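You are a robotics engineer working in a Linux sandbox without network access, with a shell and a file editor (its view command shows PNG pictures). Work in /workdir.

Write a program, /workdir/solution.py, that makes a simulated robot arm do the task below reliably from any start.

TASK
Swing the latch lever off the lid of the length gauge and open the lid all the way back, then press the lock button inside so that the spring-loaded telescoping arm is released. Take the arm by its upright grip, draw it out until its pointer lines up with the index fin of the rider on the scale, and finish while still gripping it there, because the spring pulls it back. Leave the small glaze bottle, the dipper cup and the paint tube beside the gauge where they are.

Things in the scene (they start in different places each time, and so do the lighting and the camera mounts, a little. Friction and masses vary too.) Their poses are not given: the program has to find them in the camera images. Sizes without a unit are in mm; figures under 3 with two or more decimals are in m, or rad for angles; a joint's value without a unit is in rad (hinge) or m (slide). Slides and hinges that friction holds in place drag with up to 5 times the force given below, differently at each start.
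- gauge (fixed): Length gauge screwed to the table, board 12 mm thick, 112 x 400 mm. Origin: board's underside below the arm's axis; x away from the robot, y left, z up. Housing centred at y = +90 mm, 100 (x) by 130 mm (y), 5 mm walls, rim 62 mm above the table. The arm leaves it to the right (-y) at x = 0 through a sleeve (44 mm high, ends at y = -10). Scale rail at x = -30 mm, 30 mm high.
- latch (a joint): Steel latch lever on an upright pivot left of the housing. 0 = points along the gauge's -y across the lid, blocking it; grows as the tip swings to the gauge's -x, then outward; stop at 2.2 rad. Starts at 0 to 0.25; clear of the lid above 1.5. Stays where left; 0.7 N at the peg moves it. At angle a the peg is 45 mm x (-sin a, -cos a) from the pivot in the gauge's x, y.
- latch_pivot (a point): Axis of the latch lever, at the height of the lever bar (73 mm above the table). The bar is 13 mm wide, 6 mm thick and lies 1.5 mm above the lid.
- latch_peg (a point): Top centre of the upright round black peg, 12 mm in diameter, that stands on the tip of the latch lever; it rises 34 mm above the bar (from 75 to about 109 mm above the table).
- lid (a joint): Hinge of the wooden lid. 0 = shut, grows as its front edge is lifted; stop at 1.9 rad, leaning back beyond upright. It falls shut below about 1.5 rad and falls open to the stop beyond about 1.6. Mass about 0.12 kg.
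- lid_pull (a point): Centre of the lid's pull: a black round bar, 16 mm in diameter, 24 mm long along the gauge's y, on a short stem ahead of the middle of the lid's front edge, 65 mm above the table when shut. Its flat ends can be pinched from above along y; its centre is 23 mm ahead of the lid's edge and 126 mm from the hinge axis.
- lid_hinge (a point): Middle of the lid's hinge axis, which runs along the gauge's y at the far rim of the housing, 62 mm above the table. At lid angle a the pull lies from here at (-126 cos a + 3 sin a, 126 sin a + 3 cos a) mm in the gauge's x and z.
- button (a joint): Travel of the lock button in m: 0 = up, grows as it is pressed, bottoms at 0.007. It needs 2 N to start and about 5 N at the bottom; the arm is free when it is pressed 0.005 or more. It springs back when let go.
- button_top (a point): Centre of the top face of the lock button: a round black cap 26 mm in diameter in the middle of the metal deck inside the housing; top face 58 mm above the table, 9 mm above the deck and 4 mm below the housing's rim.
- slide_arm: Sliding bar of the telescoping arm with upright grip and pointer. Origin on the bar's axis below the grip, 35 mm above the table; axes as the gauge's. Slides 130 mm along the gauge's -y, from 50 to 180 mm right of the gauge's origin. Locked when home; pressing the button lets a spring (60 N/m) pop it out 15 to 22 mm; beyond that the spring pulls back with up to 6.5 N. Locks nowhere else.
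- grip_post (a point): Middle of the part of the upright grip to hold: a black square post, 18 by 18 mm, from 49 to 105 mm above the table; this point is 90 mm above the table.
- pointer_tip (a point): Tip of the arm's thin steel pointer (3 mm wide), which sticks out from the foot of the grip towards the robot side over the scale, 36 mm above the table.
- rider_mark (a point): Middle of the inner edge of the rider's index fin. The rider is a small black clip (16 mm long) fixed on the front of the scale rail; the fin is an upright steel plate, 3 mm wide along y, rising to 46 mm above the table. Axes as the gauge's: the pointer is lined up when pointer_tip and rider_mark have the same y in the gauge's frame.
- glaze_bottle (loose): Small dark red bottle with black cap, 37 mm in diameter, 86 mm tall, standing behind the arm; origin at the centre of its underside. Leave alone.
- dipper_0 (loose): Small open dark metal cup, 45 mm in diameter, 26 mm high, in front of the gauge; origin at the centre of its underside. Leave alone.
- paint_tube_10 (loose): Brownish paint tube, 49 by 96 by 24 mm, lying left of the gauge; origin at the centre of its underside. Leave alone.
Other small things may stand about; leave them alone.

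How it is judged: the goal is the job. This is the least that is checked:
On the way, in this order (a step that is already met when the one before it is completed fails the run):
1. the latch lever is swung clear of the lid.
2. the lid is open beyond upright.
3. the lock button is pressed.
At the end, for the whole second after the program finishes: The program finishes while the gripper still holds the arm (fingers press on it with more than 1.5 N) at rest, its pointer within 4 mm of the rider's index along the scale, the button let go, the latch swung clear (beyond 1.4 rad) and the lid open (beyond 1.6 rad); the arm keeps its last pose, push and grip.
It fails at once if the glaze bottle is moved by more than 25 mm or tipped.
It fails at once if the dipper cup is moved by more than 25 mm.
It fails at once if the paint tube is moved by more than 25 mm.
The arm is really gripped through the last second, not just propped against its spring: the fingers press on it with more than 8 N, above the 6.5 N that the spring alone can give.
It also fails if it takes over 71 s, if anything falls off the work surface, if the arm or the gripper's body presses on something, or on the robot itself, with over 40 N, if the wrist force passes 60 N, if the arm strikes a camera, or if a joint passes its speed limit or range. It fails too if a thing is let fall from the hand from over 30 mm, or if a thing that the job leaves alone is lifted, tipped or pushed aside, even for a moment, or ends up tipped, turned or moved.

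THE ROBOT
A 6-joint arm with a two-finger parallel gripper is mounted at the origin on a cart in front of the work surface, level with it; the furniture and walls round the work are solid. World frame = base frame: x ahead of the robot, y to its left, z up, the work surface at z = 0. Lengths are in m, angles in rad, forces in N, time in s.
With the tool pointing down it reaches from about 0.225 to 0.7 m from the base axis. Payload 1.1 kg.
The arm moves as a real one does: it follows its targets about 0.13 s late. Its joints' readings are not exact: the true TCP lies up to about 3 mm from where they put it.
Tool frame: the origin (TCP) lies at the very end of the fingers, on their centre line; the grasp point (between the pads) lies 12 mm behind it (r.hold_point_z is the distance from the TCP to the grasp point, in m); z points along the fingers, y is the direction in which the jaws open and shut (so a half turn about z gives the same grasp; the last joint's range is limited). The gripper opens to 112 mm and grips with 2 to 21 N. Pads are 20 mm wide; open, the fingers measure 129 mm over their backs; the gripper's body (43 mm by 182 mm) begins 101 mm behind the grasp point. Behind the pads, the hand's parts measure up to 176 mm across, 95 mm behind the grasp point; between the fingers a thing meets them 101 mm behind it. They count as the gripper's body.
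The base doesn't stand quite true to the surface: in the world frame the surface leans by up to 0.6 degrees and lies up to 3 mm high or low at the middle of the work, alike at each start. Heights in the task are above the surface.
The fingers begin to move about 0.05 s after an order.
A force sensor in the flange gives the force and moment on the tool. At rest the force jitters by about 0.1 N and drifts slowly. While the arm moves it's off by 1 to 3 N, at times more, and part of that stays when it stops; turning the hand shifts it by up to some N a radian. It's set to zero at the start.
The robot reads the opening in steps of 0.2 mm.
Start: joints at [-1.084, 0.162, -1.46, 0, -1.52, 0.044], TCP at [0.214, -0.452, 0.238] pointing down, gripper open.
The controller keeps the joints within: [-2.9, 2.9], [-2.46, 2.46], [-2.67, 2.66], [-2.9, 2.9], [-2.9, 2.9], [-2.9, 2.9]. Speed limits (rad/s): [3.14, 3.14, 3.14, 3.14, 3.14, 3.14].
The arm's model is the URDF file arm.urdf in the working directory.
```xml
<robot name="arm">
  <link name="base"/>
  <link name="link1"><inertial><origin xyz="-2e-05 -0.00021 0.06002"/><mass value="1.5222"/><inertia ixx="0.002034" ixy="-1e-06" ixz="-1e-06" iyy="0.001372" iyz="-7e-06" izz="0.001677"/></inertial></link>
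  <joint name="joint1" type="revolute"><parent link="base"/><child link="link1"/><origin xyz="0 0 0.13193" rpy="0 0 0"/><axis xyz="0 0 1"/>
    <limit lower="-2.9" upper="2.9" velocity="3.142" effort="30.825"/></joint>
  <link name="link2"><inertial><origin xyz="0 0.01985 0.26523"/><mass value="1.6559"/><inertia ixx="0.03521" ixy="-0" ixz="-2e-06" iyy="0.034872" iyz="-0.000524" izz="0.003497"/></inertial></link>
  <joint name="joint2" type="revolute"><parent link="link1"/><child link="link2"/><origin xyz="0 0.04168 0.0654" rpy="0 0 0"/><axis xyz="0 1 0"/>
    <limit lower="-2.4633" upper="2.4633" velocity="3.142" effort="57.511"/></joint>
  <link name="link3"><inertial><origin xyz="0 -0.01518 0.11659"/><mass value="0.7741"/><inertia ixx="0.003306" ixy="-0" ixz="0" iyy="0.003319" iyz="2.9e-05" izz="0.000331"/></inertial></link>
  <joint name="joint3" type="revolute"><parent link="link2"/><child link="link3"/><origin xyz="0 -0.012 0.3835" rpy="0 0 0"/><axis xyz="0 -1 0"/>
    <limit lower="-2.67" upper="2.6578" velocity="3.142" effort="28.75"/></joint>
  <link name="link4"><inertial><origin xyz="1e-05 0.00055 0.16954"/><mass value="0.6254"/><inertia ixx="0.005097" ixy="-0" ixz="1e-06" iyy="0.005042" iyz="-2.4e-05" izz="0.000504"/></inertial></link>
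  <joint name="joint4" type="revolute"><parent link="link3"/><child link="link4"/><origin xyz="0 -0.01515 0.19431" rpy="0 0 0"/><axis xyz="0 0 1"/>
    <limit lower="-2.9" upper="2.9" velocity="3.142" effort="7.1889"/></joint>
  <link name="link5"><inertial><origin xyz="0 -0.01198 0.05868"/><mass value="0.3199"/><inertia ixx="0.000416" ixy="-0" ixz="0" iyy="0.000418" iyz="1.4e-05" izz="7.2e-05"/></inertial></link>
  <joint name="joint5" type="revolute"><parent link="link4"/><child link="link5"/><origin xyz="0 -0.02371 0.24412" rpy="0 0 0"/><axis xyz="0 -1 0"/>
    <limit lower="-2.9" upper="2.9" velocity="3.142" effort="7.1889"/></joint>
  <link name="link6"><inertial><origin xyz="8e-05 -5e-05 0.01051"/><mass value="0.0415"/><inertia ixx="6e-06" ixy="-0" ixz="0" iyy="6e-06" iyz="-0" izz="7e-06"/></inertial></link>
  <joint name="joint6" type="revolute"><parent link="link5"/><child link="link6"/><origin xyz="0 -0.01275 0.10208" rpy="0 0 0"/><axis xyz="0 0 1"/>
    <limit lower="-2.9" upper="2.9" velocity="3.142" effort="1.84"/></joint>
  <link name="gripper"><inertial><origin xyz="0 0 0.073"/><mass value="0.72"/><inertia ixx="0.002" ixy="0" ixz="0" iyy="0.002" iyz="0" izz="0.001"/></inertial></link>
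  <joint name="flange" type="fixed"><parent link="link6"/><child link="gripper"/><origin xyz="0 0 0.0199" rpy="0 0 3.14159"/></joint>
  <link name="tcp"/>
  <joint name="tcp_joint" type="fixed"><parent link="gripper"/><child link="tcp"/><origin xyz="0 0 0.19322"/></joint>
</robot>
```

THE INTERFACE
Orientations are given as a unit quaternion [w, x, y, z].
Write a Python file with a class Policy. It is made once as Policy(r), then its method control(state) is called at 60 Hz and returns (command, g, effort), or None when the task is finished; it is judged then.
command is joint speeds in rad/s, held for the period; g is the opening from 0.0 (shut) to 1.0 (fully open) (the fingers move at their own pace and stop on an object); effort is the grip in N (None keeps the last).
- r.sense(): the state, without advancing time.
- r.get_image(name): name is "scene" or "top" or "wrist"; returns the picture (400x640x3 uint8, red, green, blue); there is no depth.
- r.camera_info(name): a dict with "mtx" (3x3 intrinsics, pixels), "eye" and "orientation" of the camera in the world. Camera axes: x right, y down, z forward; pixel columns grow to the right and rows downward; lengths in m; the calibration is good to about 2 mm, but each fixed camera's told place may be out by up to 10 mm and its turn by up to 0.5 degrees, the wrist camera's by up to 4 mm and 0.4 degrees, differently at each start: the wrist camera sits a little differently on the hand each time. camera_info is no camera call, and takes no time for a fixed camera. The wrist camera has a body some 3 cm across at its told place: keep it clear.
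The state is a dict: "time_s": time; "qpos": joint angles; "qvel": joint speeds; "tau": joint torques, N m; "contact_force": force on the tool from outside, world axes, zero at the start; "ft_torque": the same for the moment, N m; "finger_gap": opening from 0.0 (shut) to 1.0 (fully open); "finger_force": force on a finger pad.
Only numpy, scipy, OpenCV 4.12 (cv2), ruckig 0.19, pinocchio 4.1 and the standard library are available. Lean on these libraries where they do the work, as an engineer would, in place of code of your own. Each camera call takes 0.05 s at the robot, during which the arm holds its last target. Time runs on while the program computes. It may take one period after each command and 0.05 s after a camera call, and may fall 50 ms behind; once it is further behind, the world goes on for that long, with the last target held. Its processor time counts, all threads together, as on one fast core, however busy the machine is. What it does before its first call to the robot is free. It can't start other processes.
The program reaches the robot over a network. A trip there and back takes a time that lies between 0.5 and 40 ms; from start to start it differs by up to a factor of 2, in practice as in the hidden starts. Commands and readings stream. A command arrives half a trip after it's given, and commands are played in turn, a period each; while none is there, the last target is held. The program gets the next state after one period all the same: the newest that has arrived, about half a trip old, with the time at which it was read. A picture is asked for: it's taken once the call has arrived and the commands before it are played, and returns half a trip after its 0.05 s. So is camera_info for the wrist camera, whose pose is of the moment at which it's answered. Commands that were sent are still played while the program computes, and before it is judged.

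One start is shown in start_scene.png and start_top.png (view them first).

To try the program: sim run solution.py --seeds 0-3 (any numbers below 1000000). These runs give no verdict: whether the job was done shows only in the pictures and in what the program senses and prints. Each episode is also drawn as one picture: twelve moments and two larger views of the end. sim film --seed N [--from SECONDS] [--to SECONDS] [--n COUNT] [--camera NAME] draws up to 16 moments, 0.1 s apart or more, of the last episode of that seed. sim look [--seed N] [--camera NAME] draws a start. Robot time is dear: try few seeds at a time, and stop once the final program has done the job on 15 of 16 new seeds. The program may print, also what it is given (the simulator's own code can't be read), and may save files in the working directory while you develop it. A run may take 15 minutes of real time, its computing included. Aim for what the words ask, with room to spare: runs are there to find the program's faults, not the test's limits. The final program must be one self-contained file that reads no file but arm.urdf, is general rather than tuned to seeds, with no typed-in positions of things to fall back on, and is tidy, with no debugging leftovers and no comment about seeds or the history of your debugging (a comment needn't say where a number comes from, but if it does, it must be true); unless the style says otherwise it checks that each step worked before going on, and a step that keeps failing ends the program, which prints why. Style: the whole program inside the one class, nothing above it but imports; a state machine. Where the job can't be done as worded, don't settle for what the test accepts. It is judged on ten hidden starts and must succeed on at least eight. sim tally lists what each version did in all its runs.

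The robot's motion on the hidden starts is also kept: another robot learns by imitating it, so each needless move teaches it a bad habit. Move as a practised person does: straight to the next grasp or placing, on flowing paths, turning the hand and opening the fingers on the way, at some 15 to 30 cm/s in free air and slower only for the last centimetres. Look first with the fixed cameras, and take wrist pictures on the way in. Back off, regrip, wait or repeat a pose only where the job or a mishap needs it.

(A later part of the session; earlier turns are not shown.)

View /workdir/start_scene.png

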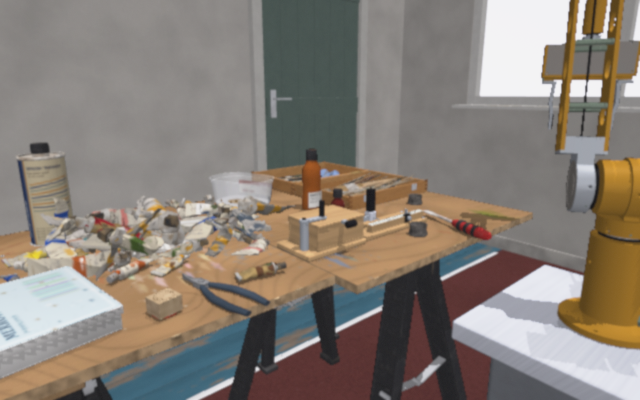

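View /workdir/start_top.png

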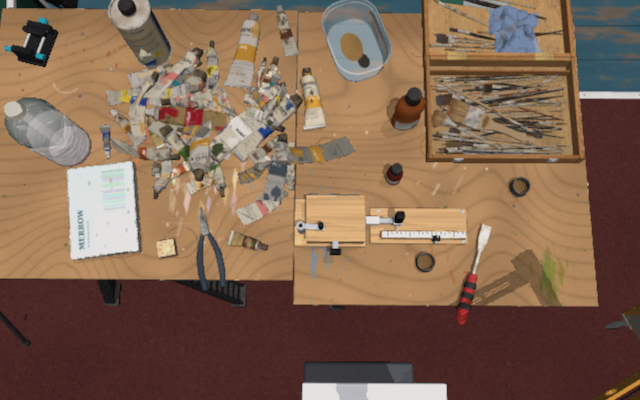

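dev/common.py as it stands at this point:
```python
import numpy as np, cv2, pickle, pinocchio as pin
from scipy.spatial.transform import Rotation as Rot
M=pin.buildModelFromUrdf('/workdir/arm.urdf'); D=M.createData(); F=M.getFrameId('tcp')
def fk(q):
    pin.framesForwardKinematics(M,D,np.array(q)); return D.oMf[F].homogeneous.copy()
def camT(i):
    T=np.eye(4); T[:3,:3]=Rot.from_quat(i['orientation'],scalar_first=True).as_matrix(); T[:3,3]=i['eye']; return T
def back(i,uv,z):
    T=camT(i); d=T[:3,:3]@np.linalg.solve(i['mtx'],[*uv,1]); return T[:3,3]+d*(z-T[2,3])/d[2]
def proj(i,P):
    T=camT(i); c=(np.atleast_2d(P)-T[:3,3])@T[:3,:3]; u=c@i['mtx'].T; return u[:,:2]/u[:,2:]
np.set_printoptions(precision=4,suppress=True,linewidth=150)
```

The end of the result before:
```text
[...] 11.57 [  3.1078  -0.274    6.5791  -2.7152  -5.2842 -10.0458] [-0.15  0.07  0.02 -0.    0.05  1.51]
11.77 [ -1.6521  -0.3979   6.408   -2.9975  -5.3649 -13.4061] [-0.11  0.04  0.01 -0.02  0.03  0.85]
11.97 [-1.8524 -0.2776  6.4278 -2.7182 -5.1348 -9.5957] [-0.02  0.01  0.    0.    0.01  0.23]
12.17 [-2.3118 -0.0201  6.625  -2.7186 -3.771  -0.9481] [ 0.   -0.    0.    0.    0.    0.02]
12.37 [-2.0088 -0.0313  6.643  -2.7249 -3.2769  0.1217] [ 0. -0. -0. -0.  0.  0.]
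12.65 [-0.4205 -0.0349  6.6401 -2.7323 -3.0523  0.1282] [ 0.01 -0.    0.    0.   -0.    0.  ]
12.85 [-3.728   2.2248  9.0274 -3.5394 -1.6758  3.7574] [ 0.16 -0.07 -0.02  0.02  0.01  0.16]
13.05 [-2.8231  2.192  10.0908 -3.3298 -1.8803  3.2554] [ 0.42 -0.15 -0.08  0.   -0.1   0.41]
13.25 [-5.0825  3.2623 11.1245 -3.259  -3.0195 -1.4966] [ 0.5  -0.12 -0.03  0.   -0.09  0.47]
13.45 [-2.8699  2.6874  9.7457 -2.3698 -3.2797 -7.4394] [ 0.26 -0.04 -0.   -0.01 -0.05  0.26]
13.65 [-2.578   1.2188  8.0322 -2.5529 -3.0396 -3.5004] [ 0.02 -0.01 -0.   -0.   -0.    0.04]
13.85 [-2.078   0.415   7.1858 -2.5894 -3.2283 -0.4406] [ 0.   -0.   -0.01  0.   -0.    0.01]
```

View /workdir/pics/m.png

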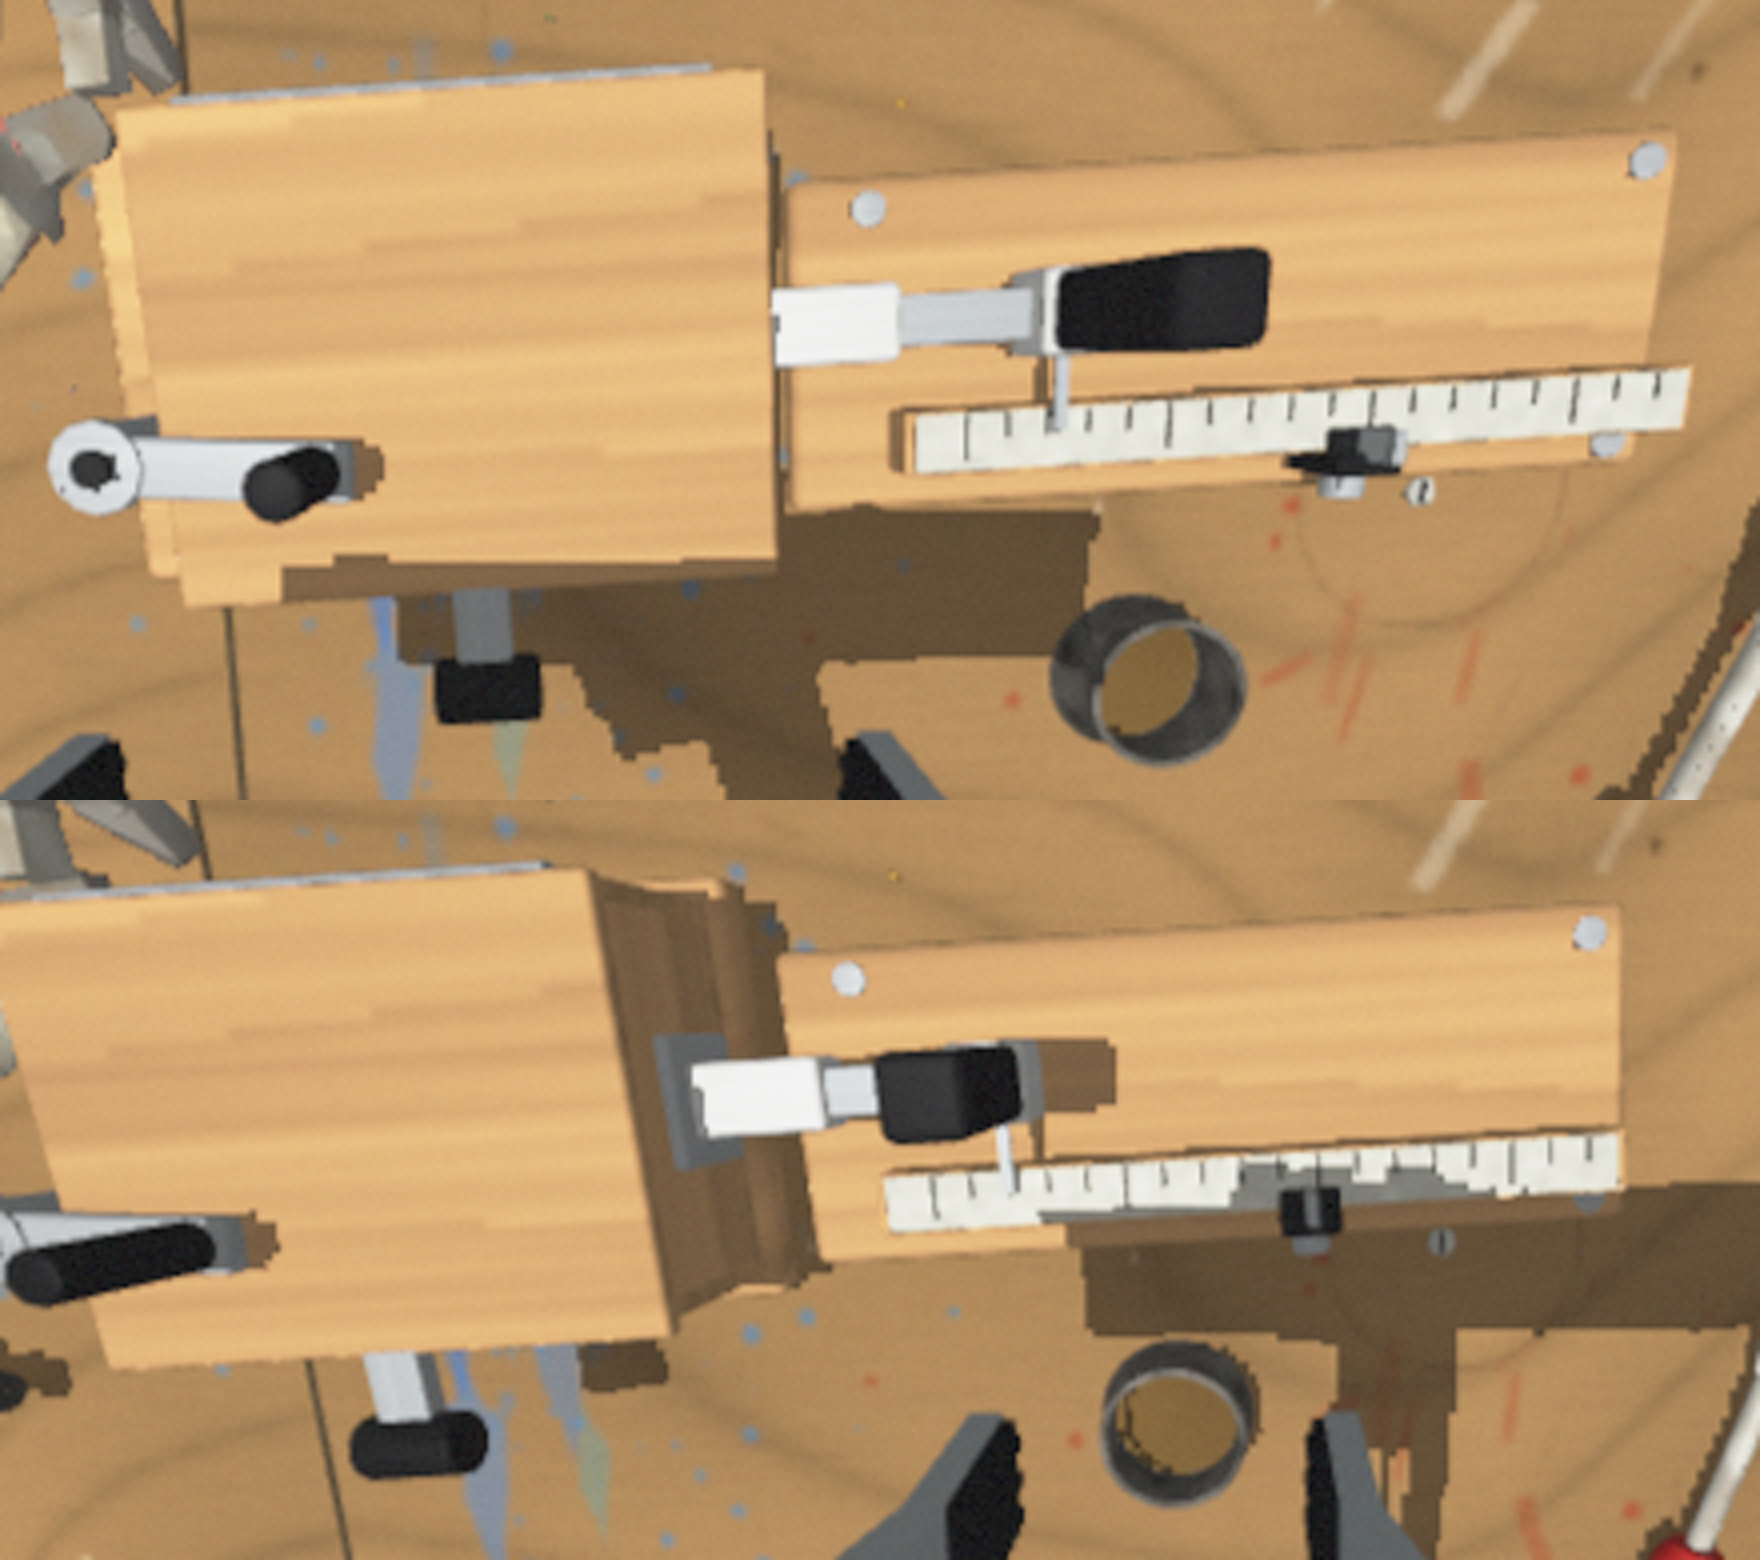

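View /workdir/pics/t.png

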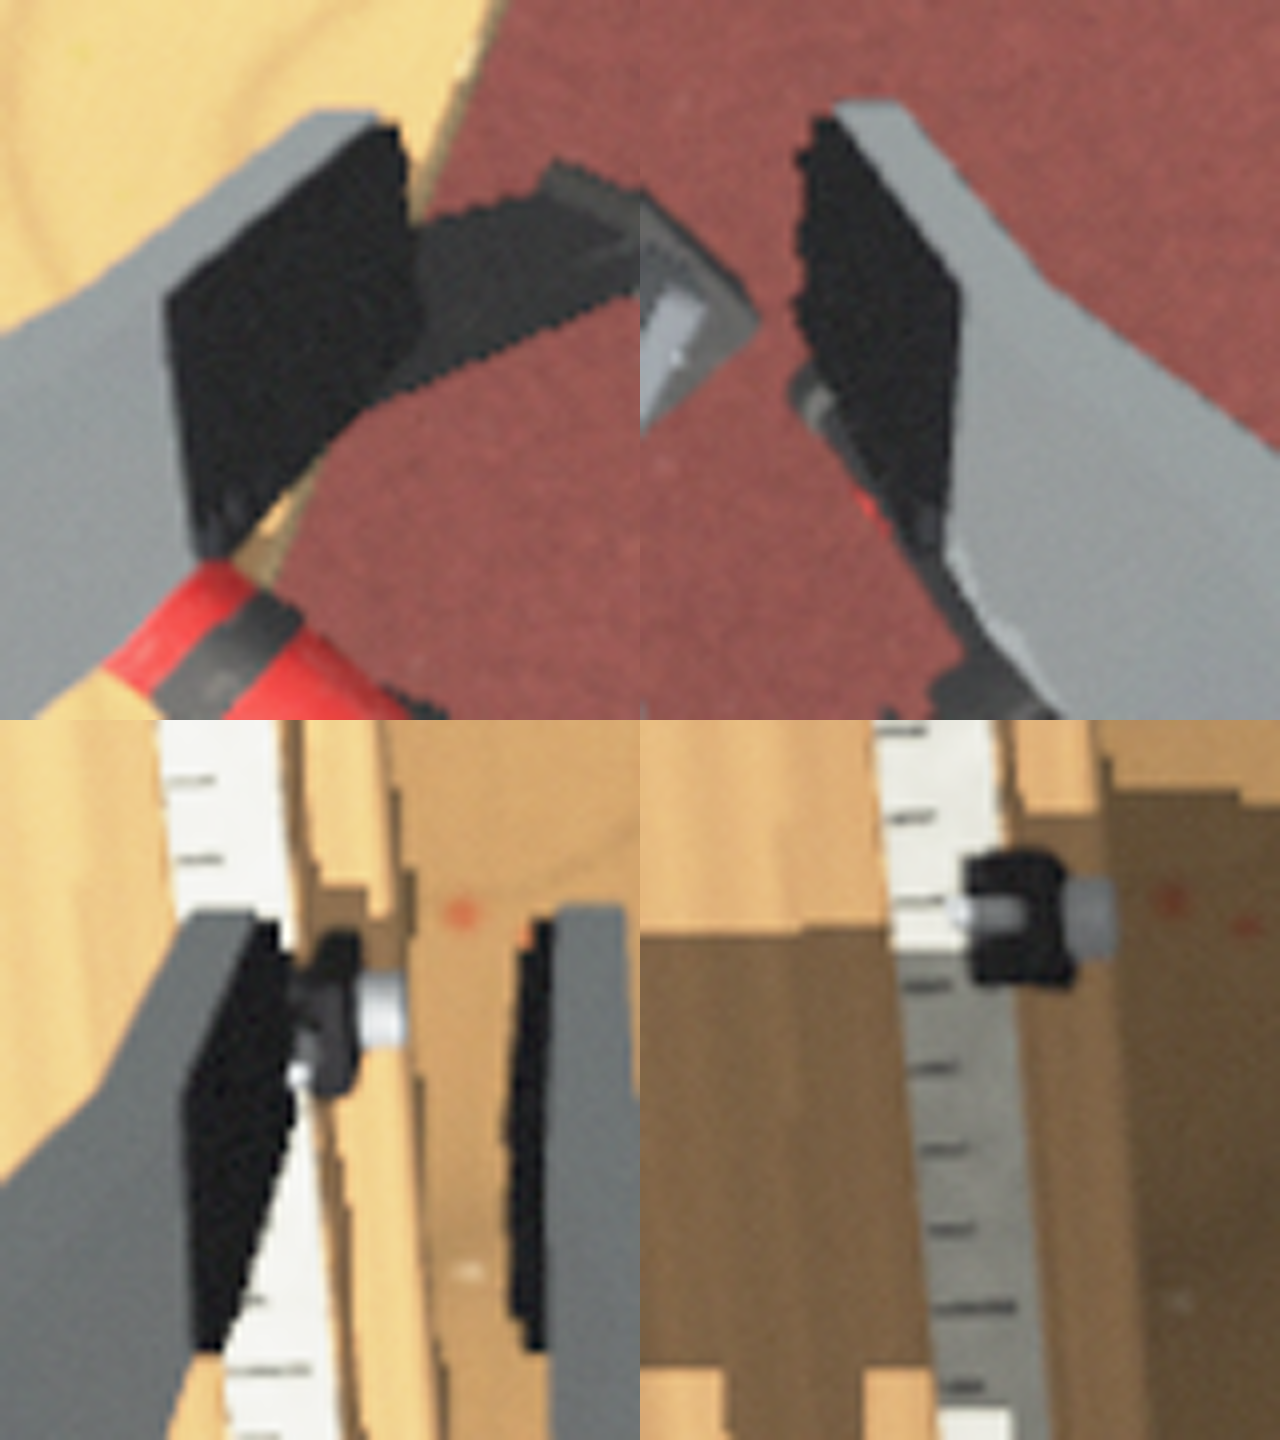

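```bash
cd /workdir; mkdir -p data/w data/t; for k in $(seq 5 16); do cp pics/look_$k.png data/t/$((k-3)).png; done
for s in $(seq 0 29); do f=$(sim look --seed $s --camera wrist | awk '{print $2}'); mv $f data/w/$s.png; done
for s in $(seq 14 39); do f=$(sim look --seed $s --camera top | awk '{print $2}'); mv $f data/t/$s.png; done
cat > dev/pads.py <<'E'
from common import *
from scipy.ndimage import map_coordinates
sh,log=pickle.load(open('data/explore.pkl','rb')); K=sh[0]['info']['mtx']; X=np.linalg.inv(fk(sh[0]['c']['qpos']))@camT(sh[0]['info'])
def line(g,a,b,out,rng):
    a,b=np.array(a,float),np.array(b,float); d=(b-a)/np.linalg.norm(b-a); n=np.array([d[1],-d[0]]); n*=np.sign(n@out)
    P=a+np.linspace(.15,.85,15)[:,None]*(b-a); k=np.arange(-rng,rng+.1,.25)
    Q=P[:,None]+k[None,:,None]*n; v=map_coordinates(g,[Q[...,1],Q[...,0]],order=1)
    l=np.log(v+20); j=np.argmax((l[:,8:]-l[:,:-8]).mean(0))+4
    P=P+k[j]*n; k=np.arange(-2,2.01,.25); Q=P[:,None]+k[None,:,None]*n; v=map_coordinates(g,[Q[...,1],Q[...,0]],order=1)
    t=(v-v[:,-1:])/(v[:,:1]-v[:,-1:]); e=np.trapezoid(t,k)-2
    vx,vy,x,y=cv2.fitLine((P+e[:,None]*n).astype(np.float32),cv2.DIST_HUBER,0,.01,.01).ravel()
    return np.cross([x,y,1],[x+vx,y+vy,1])
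res=[]
for s in range(30):
    g=cv2.imread(f'data/w/{s}.png')[...,1].astype(float); r=[]
    for tip,c,e,sg in [((196.3,224.6),(170,246.5),(174.3,279),-1),((383.5,222.5),(399.8,245.5),(397.6,279),1)]:
        tip,c,e=map(np.array,(tip,c,e)); o=np.zeros(2)
        for rng in (12,5,3):
            p=np.cross(line(g,tip+o,c+o,[sg,-1],rng),line(g,c+o,e+o,[sg,0],rng)); o=p[:2]/p[2]-c
        r+=list(c+o)
    res.append(r); print(s,np.round(r,2))
res=np.array(res); m=res.mean(0); print(m,res.std(0))
for z in (-.021,-.022,-.023,-.024,-.025):
    for uv in (m[:2],m[2:]):
        d=X[:3,:3]@np.linalg.solve(K,[*uv,1]); print(z,(X[:3,3]+d*(z-X[2,3])/d[2])*1000)
ims=[cv2.imread(f'data/t/{k}.png')[110:310,240:540] for k in range(14,39)]
cv2.imwrite('pics/m.png',np.vstack([np.hstack(ims[i:i+5]) for i in range(0,25,5)]))
E
python dev/pads.py
```

View /workdir/pics/m.png

```text
0 [169.65 246.65 400.12 245.73]
1 [162.45 245.11 392.41 244.27]
2 [170.65 245.57 397.93 246.39]
3 [166.44 242.6  398.56 242.04]
4 [170.7  238.   396.01 237.02]
5 [170.87 234.5  398.99 235.53]
6 [167.56 244.54 401.43 243.54]
7 [165.16 242.88 395.72 241.92]
8 [165.14 243.24 395.16 243.83]
9 [170.24 242.24 401.34 242.12]
10 [165.42 244.36 391.15 243.53]
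11 [172.81 245.31 398.67 246.01]
12 [164.48 241.22 398.35 241.25]
13 [170.53 242.62 402.5  243.09]
14 [169.48 244.95 399.43 244.91]
15 [157.94 242.41 391.71 242.06]
16 [165.26 246.41 397.02 246.85]
17 [163.88 238.59 398.07 239.5 ]
18 [167.26 247.27 399.86 248.03]
19 [164.11 242.26 393.29 243.11]
20 [166.82 242.81 398.67 241.42]
21 [167.31 239.82 398.62 239.81]
22 [170.64 243.29 397.62 242.44]
23 [166.17 245.42 399.95 246.07]
24 [162.36 235.37 391.17 234.57]
25 [162.96 245.14 392.31 244.95]
26 [166.11 247.36 396.01 247.61]
27 [174.32 239.79 401.38 239.55]
28 [165.69 236.92 393.59 236.94]
29 [167.38 247.69 398.68 246.25]
[166.9931 242.8116 397.1909 242.6771] [3.4648 3.4424 3.227  3.4643]
-0.021 [  2.5998 -68.7102 -21.    ]
-0.021 [  2.7499  62.1809 -21.    ]
-0.022 [  3.0235 -68.1609 -22.    ]
-0.022 [  3.1726  61.8746 -22.    ]
-0.023 [  3.4472 -67.6116 -23.    ]
-0.023 [  3.5953  61.5683 -23.    ]
-0.024 [  3.8709 -67.0623 -24.    ]
-0.024 [  4.0181  61.2619 -24.    ]
-0.025 [  4.2946 -66.513  -25.    ]
-0.025 [  4.4408  60.9556 -25.    ]
```

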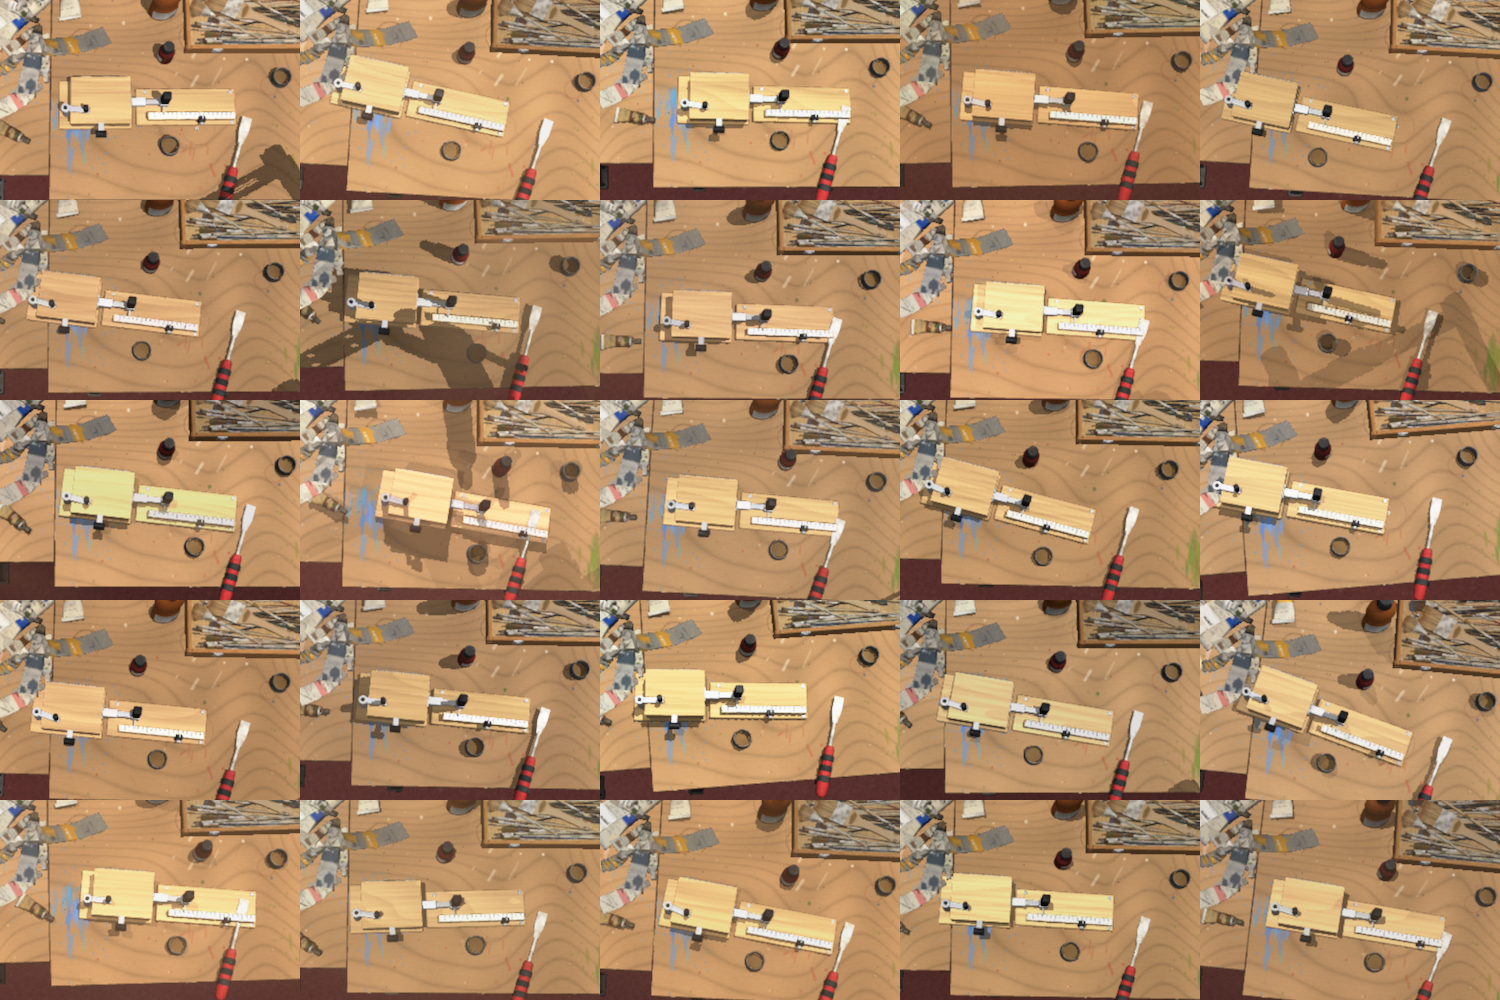

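```bash
cd /workdir; cat > dev/pads2.py <<'E'
exec(open('dev/pads.py').read().split('res=[]')[0])
def tool(uv,z):
    d=X[:3,:3]@np.linalg.solve(K,[*uv,1]); return (X[:3,3]+d*(z-X[2,3])/d[2])*1000
for k in (0,1,3,4,5,6,7):
    g=sh[k]['im'][...,1].astype(float); gap=sh[k]['c']['finger_gap']; r=[]
    for tip,c,e,sg in [((196.3,224.6),(170,246.5),(174.3,279),-1),((383.5,222.5),(399.8,245.5),(397.6,279),1)]:
        tip,c,e=map(np.array,(tip,c,e)); 
        tip=tip-[sg*(1-gap)*88,0]; c=c-[sg*(1-gap)*112,0]; e=e-[sg*(1-gap)*108,0]; o=np.zeros(2)
        for rng in (5,3,3):
            p=np.cross(line(g,tip+o,c+o,[sg,-1],rng),line(g,c+o,e+o,[sg,0],rng)); o=p[:2]/p[2]-c
        r+=list(c+o)
    print(k,gap*112,np.round(r,2),r[2]-r[0],(r[2]+r[0])/2)
for z in (-.036,-.038,-.04): print(tool((169.65,246.65),z),tool((400.1,245.7),z),tool((174.3,279),z),tool((397.6,279),z))
print(tool((196.3,224.6),0),tool((383.5,222.5),0))
# pad-fixed view crops for triangulation
def crop(k,x0,y0,w,h,f): return cv2.resize(sh[k]['im'][y0:y0+h,x0:x0+w,::-1],None,fx=f,fy=f,interpolation=cv2.INTER_CUBIC)
cv2.imwrite('pics/m.png',np.hstack([crop(5,220,60,210,270,5),crop(8,180,0,130,270,5)]))
E
python dev/pads2.py
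```

View /workdir/pics/m.png

```text
0 111.96186379928315 [169.63 246.58 400.15 245.68] 230.51447036717815 284.89137582219587
1 111.96186379928315 [169.55 246.65 400.13 245.85] 230.58147959619225 284.8378906080803
3 111.96186379928315 [169.59 246.75 400.11 245.84] 230.5158476289742 284.8517012251839
4 111.96186379928315 [169.6  246.67 400.12 245.75] 230.51311952037702 284.8594159372439
5 44.68759856630824 [235.78 246.9  334.48 247.1 ] 98.69709805331254 285.13215364098926
6 44.68759856630824 [235.81 246.55 334.29 246.47] 98.47216984088337 285.05064762946114
7 17.972186379928313 [262.08 246.93 307.59 249.01] 45.503427411111716 284.83515619745026
[  6.8413 -59.3523 -36.    ] [  7.4278  59.1919 -36.    ] [-11.5506 -59.0171 -36.    ] [-11.4882  59.1685 -36.    ]
[  7.7193 -58.2699 -38.    ] [  8.2973  58.5559 -38.    ] [-10.406  -57.9396 -38.    ] [-10.3444  58.5329 -38.    ]
[  8.5974 -57.1875 -40.    ] [  9.1669  57.92   -40.    ] [ -9.2613 -56.862  -40.    ] [ -9.2007  57.8972 -40.    ]
[  6.1283 -60.1222   0.    ] [ 7.5971 59.0007  0.    ]
```

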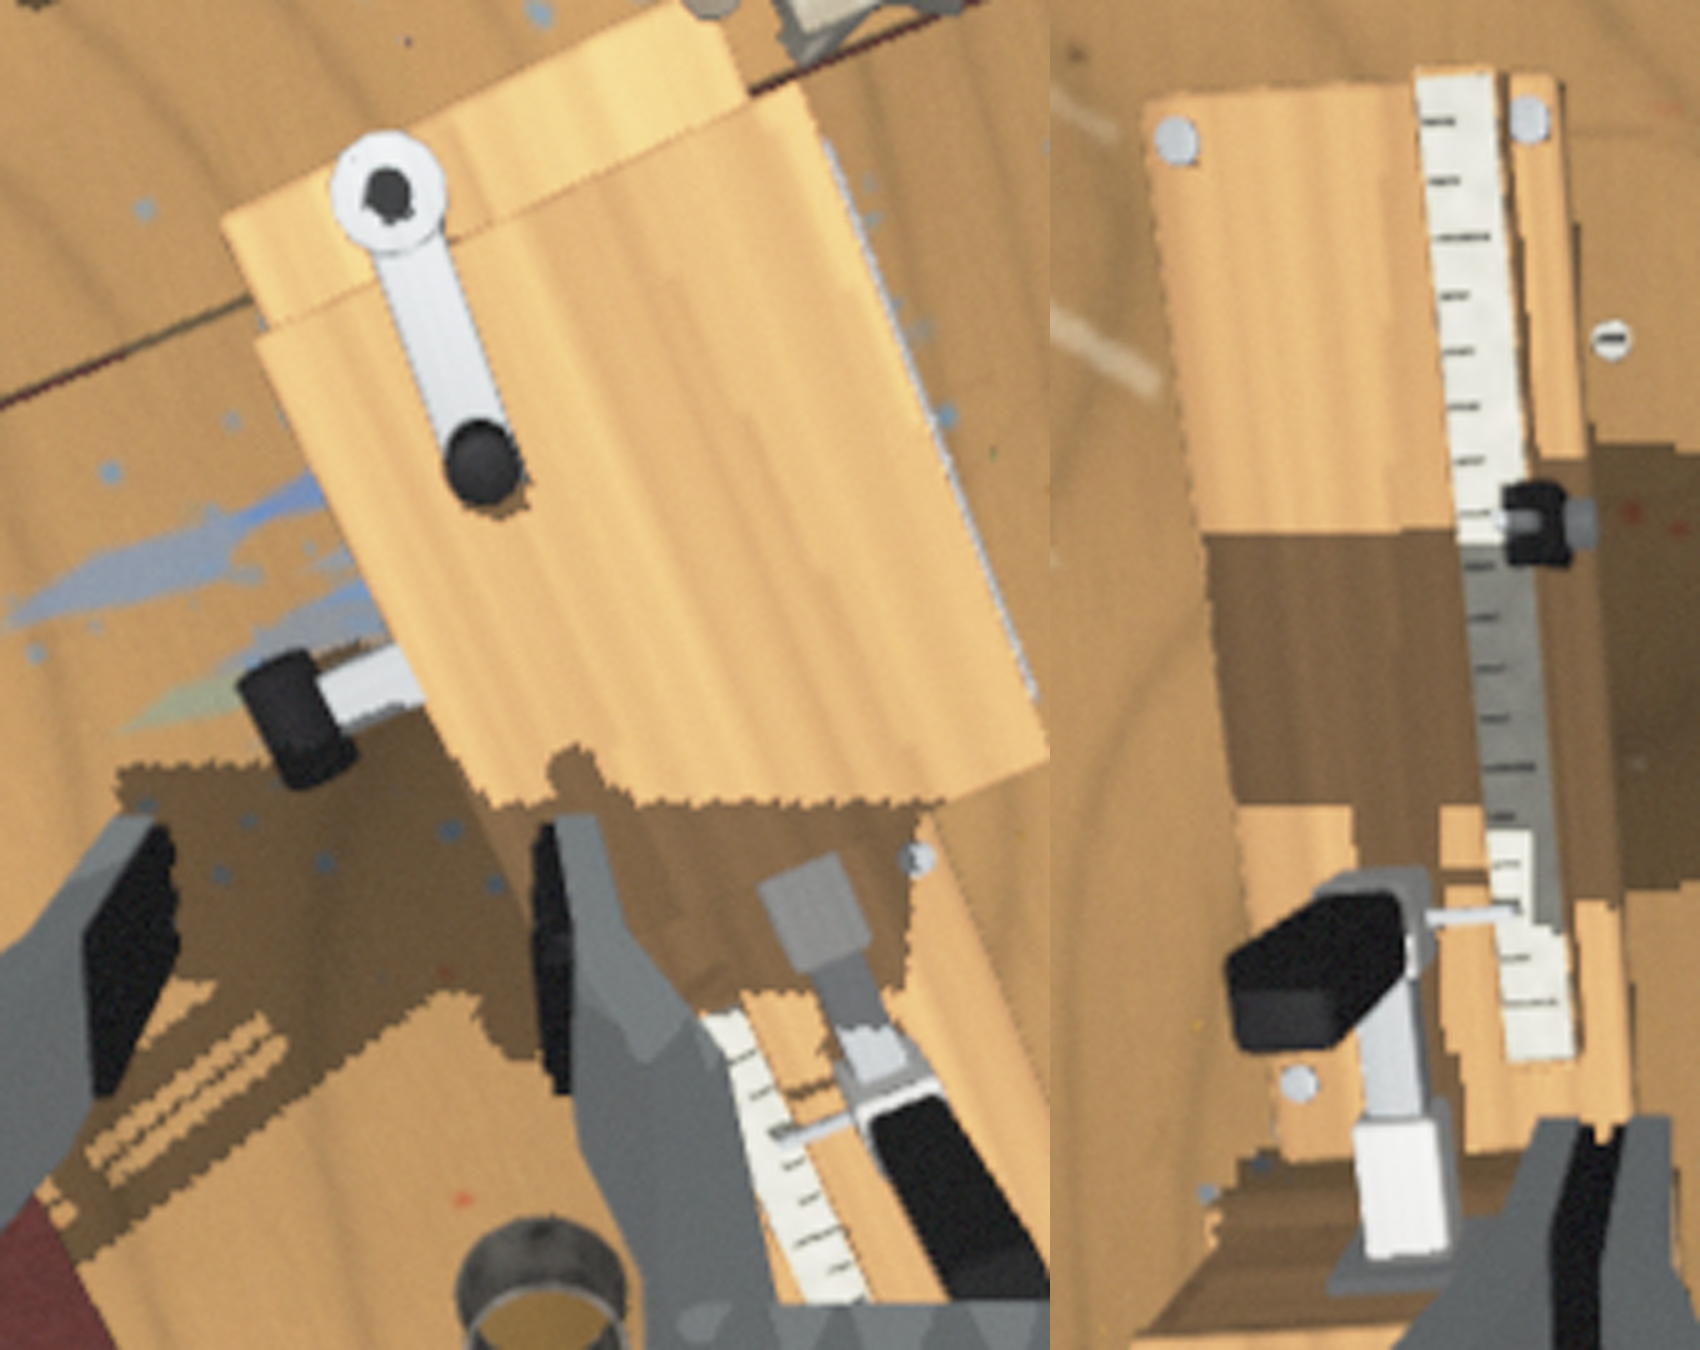

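```bash
cd /workdir; cat > dev/tri.py <<'E'
from common import *
from scipy.optimize import least_squares
sh,log=pickle.load(open('data/explore.pkl','rb')); K=sh[0]['info']['mtx']; X=np.linalg.inv(fk(sh[0]['c']['qpos']))@camT(sh[0]['info'])
def se3(p):
    T=np.eye(4); T[:3,:3]=Rot.from_rotvec(p[3:6]).as_matrix(); T[:3,3]=p[:3]; return T
def pr(T,P): c=(np.atleast_2d(P)-T[:3,3])@T[:3,:3]; u=c@K.T; return u[:,:2]/u[:,2:]
C=np.array([[9.4,-58.75,-37.3],[9.4,58.75,-37.3]])/1000
r=least_squares(lambda p:np.r_[(pr(X@se3(p),C)-[[169.6,246.65],[400.12,245.75]]).ravel()/.2,p[:3]/.0025,p[3:]/.004],np.zeros(6)); print(r.x*1000); X2=X@se3(r.x)
cr={4:(170,40,4,0,0),6:(0,70,4,0,800),5:(220,60,5,0,0),8:(180,0,5,1050,0)}
pts=dict(
 scr1={4:(868,207),6:(848,978),8:(1298,1082),5:(917,858)}, scr2={4:(1647,160),6:(1590,932),8:(1176,141)}, scr3={4:(1606,440),8:(1529,119)},
 sa={4:(915,414),6:(884,1178),8:(1508,1061)}, sb={4:(918,474),6:(891,1233),8:(1575,1057)}, sc={4:(1690,369),6:(1620,1131),8:(1415,76)}, sd={4:(1681,428),6:(1621,1188),8:(1494,72)},
 sl1={4:(897,284),6:(819,1058),8:(1354,1123),5:(870,938)}, sl2={4:(900,358),6:(827,1128),8:(1437,1119),5:(803,972)},
 piv={4:(92,469),5:(388,192)}, peg={4:(273,492),6:(35,1277),5:(482,457)}, pull={4:(488,688),6:(418,1445),5:(297,719)},
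 tip={4:(1058,428),6:(1009,1190),8:(1520,914),5:(775,1137)}, post={4:(1224,297),6:(918,1097),8:(1283,1021)},
 rider={4:(1360,452),6:(1311,1212),8:(1537,523)}, lid1={4:(117,112),5:(800,82)}, lid2={4:(186,607),6:(110,1368),5:(256,342)}, lid3={4:(764,70),6:(588,870),5:(1052,757)},lid4={4:(777,570),6:(671,1334)},
 bar1={4:(1030,289),6:(880,1064)},bar2={4:(1030,341),6:(880,1120)},stem1={4:(454,590),6:(364,1354),5:(400,642)})
W={}
for n,o in pts.items():
    def f(P): return np.concatenate([pr(fk(sh[k]['c']['qpos'])@X2,P)[0]-[cr[k][0]+(u-cr[k][3]+.5)/cr[k][2]-.5,cr[k][1]+(v-cr[k][4]+.5)/cr[k][2]-.5] for k,(u,v) in o.items()])
    r=least_squares(f,[.5,0,.05]); W[n]=(r.x,np.abs(r.fun).max())
d=(W['sa'][0]+W['sb'][0]-W['sc'][0]-W['sd'][0]); yaw=np.arctan2(-d[0],d[1]); R=Rot.from_euler('z',yaw).as_matrix(); o=W['post'][0]-R@[0,-.05,0]; o[2]=0; print(o,yaw)
for n,(P,e) in W.items(): print(n,np.round(R.T@(P-o)*1000,1),round(e,2))
E
python dev/tri.py
```

```text
[-0.0765 -1.5358 -0.4826  0.544   0.6137  3.9169]
[0.5252 0.0178 0.    ] 0.05332490625127646
scr1 [ 28.5 -10.1  13.2] 0.79
scr2 [  28.6 -205.2   11.7] 0.82
scr3 [ -41.  -206.6    9.4] 0.11
sa [-22.5 -17.5  29.2] 0.9
sb [-37.1 -17.9  30.5] 0.63
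sc [ -22.5 -208.6   28. ] 0.58
sd [ -37.1 -208.7   28. ] 0.5
sl1 [ 8.6 -9.5 41.4] 0.84
sl2 [-8.2 -9.8 42.9] 0.98
piv [-19.5 166.5  78.5] 0.02
peg [-23.4 122.5 108.3] 1.24
pull [-75.5  89.8  66.4] 0.88
tip [-27.7 -50.5  33.3] 0.7
post [ -0.  -50.  105.5] 1.57
rider [ -38.3 -127.7   30.1] 0.54
lid1 [ 50.8 154.7  68.3] 0.38
lid2 [-51.7 154.5  69.3] 0.79
lid3 [50.4 24.2 67.3] 0.98
lid4 [-51.8  24.   68.2] 0.64
bar1 [  5.5 -31.3  64.4] 0.25
bar2 [ -5.9 -30.6  67.3] 0.62
stem1 [-51.7  95.4  68.7] 1.07
```

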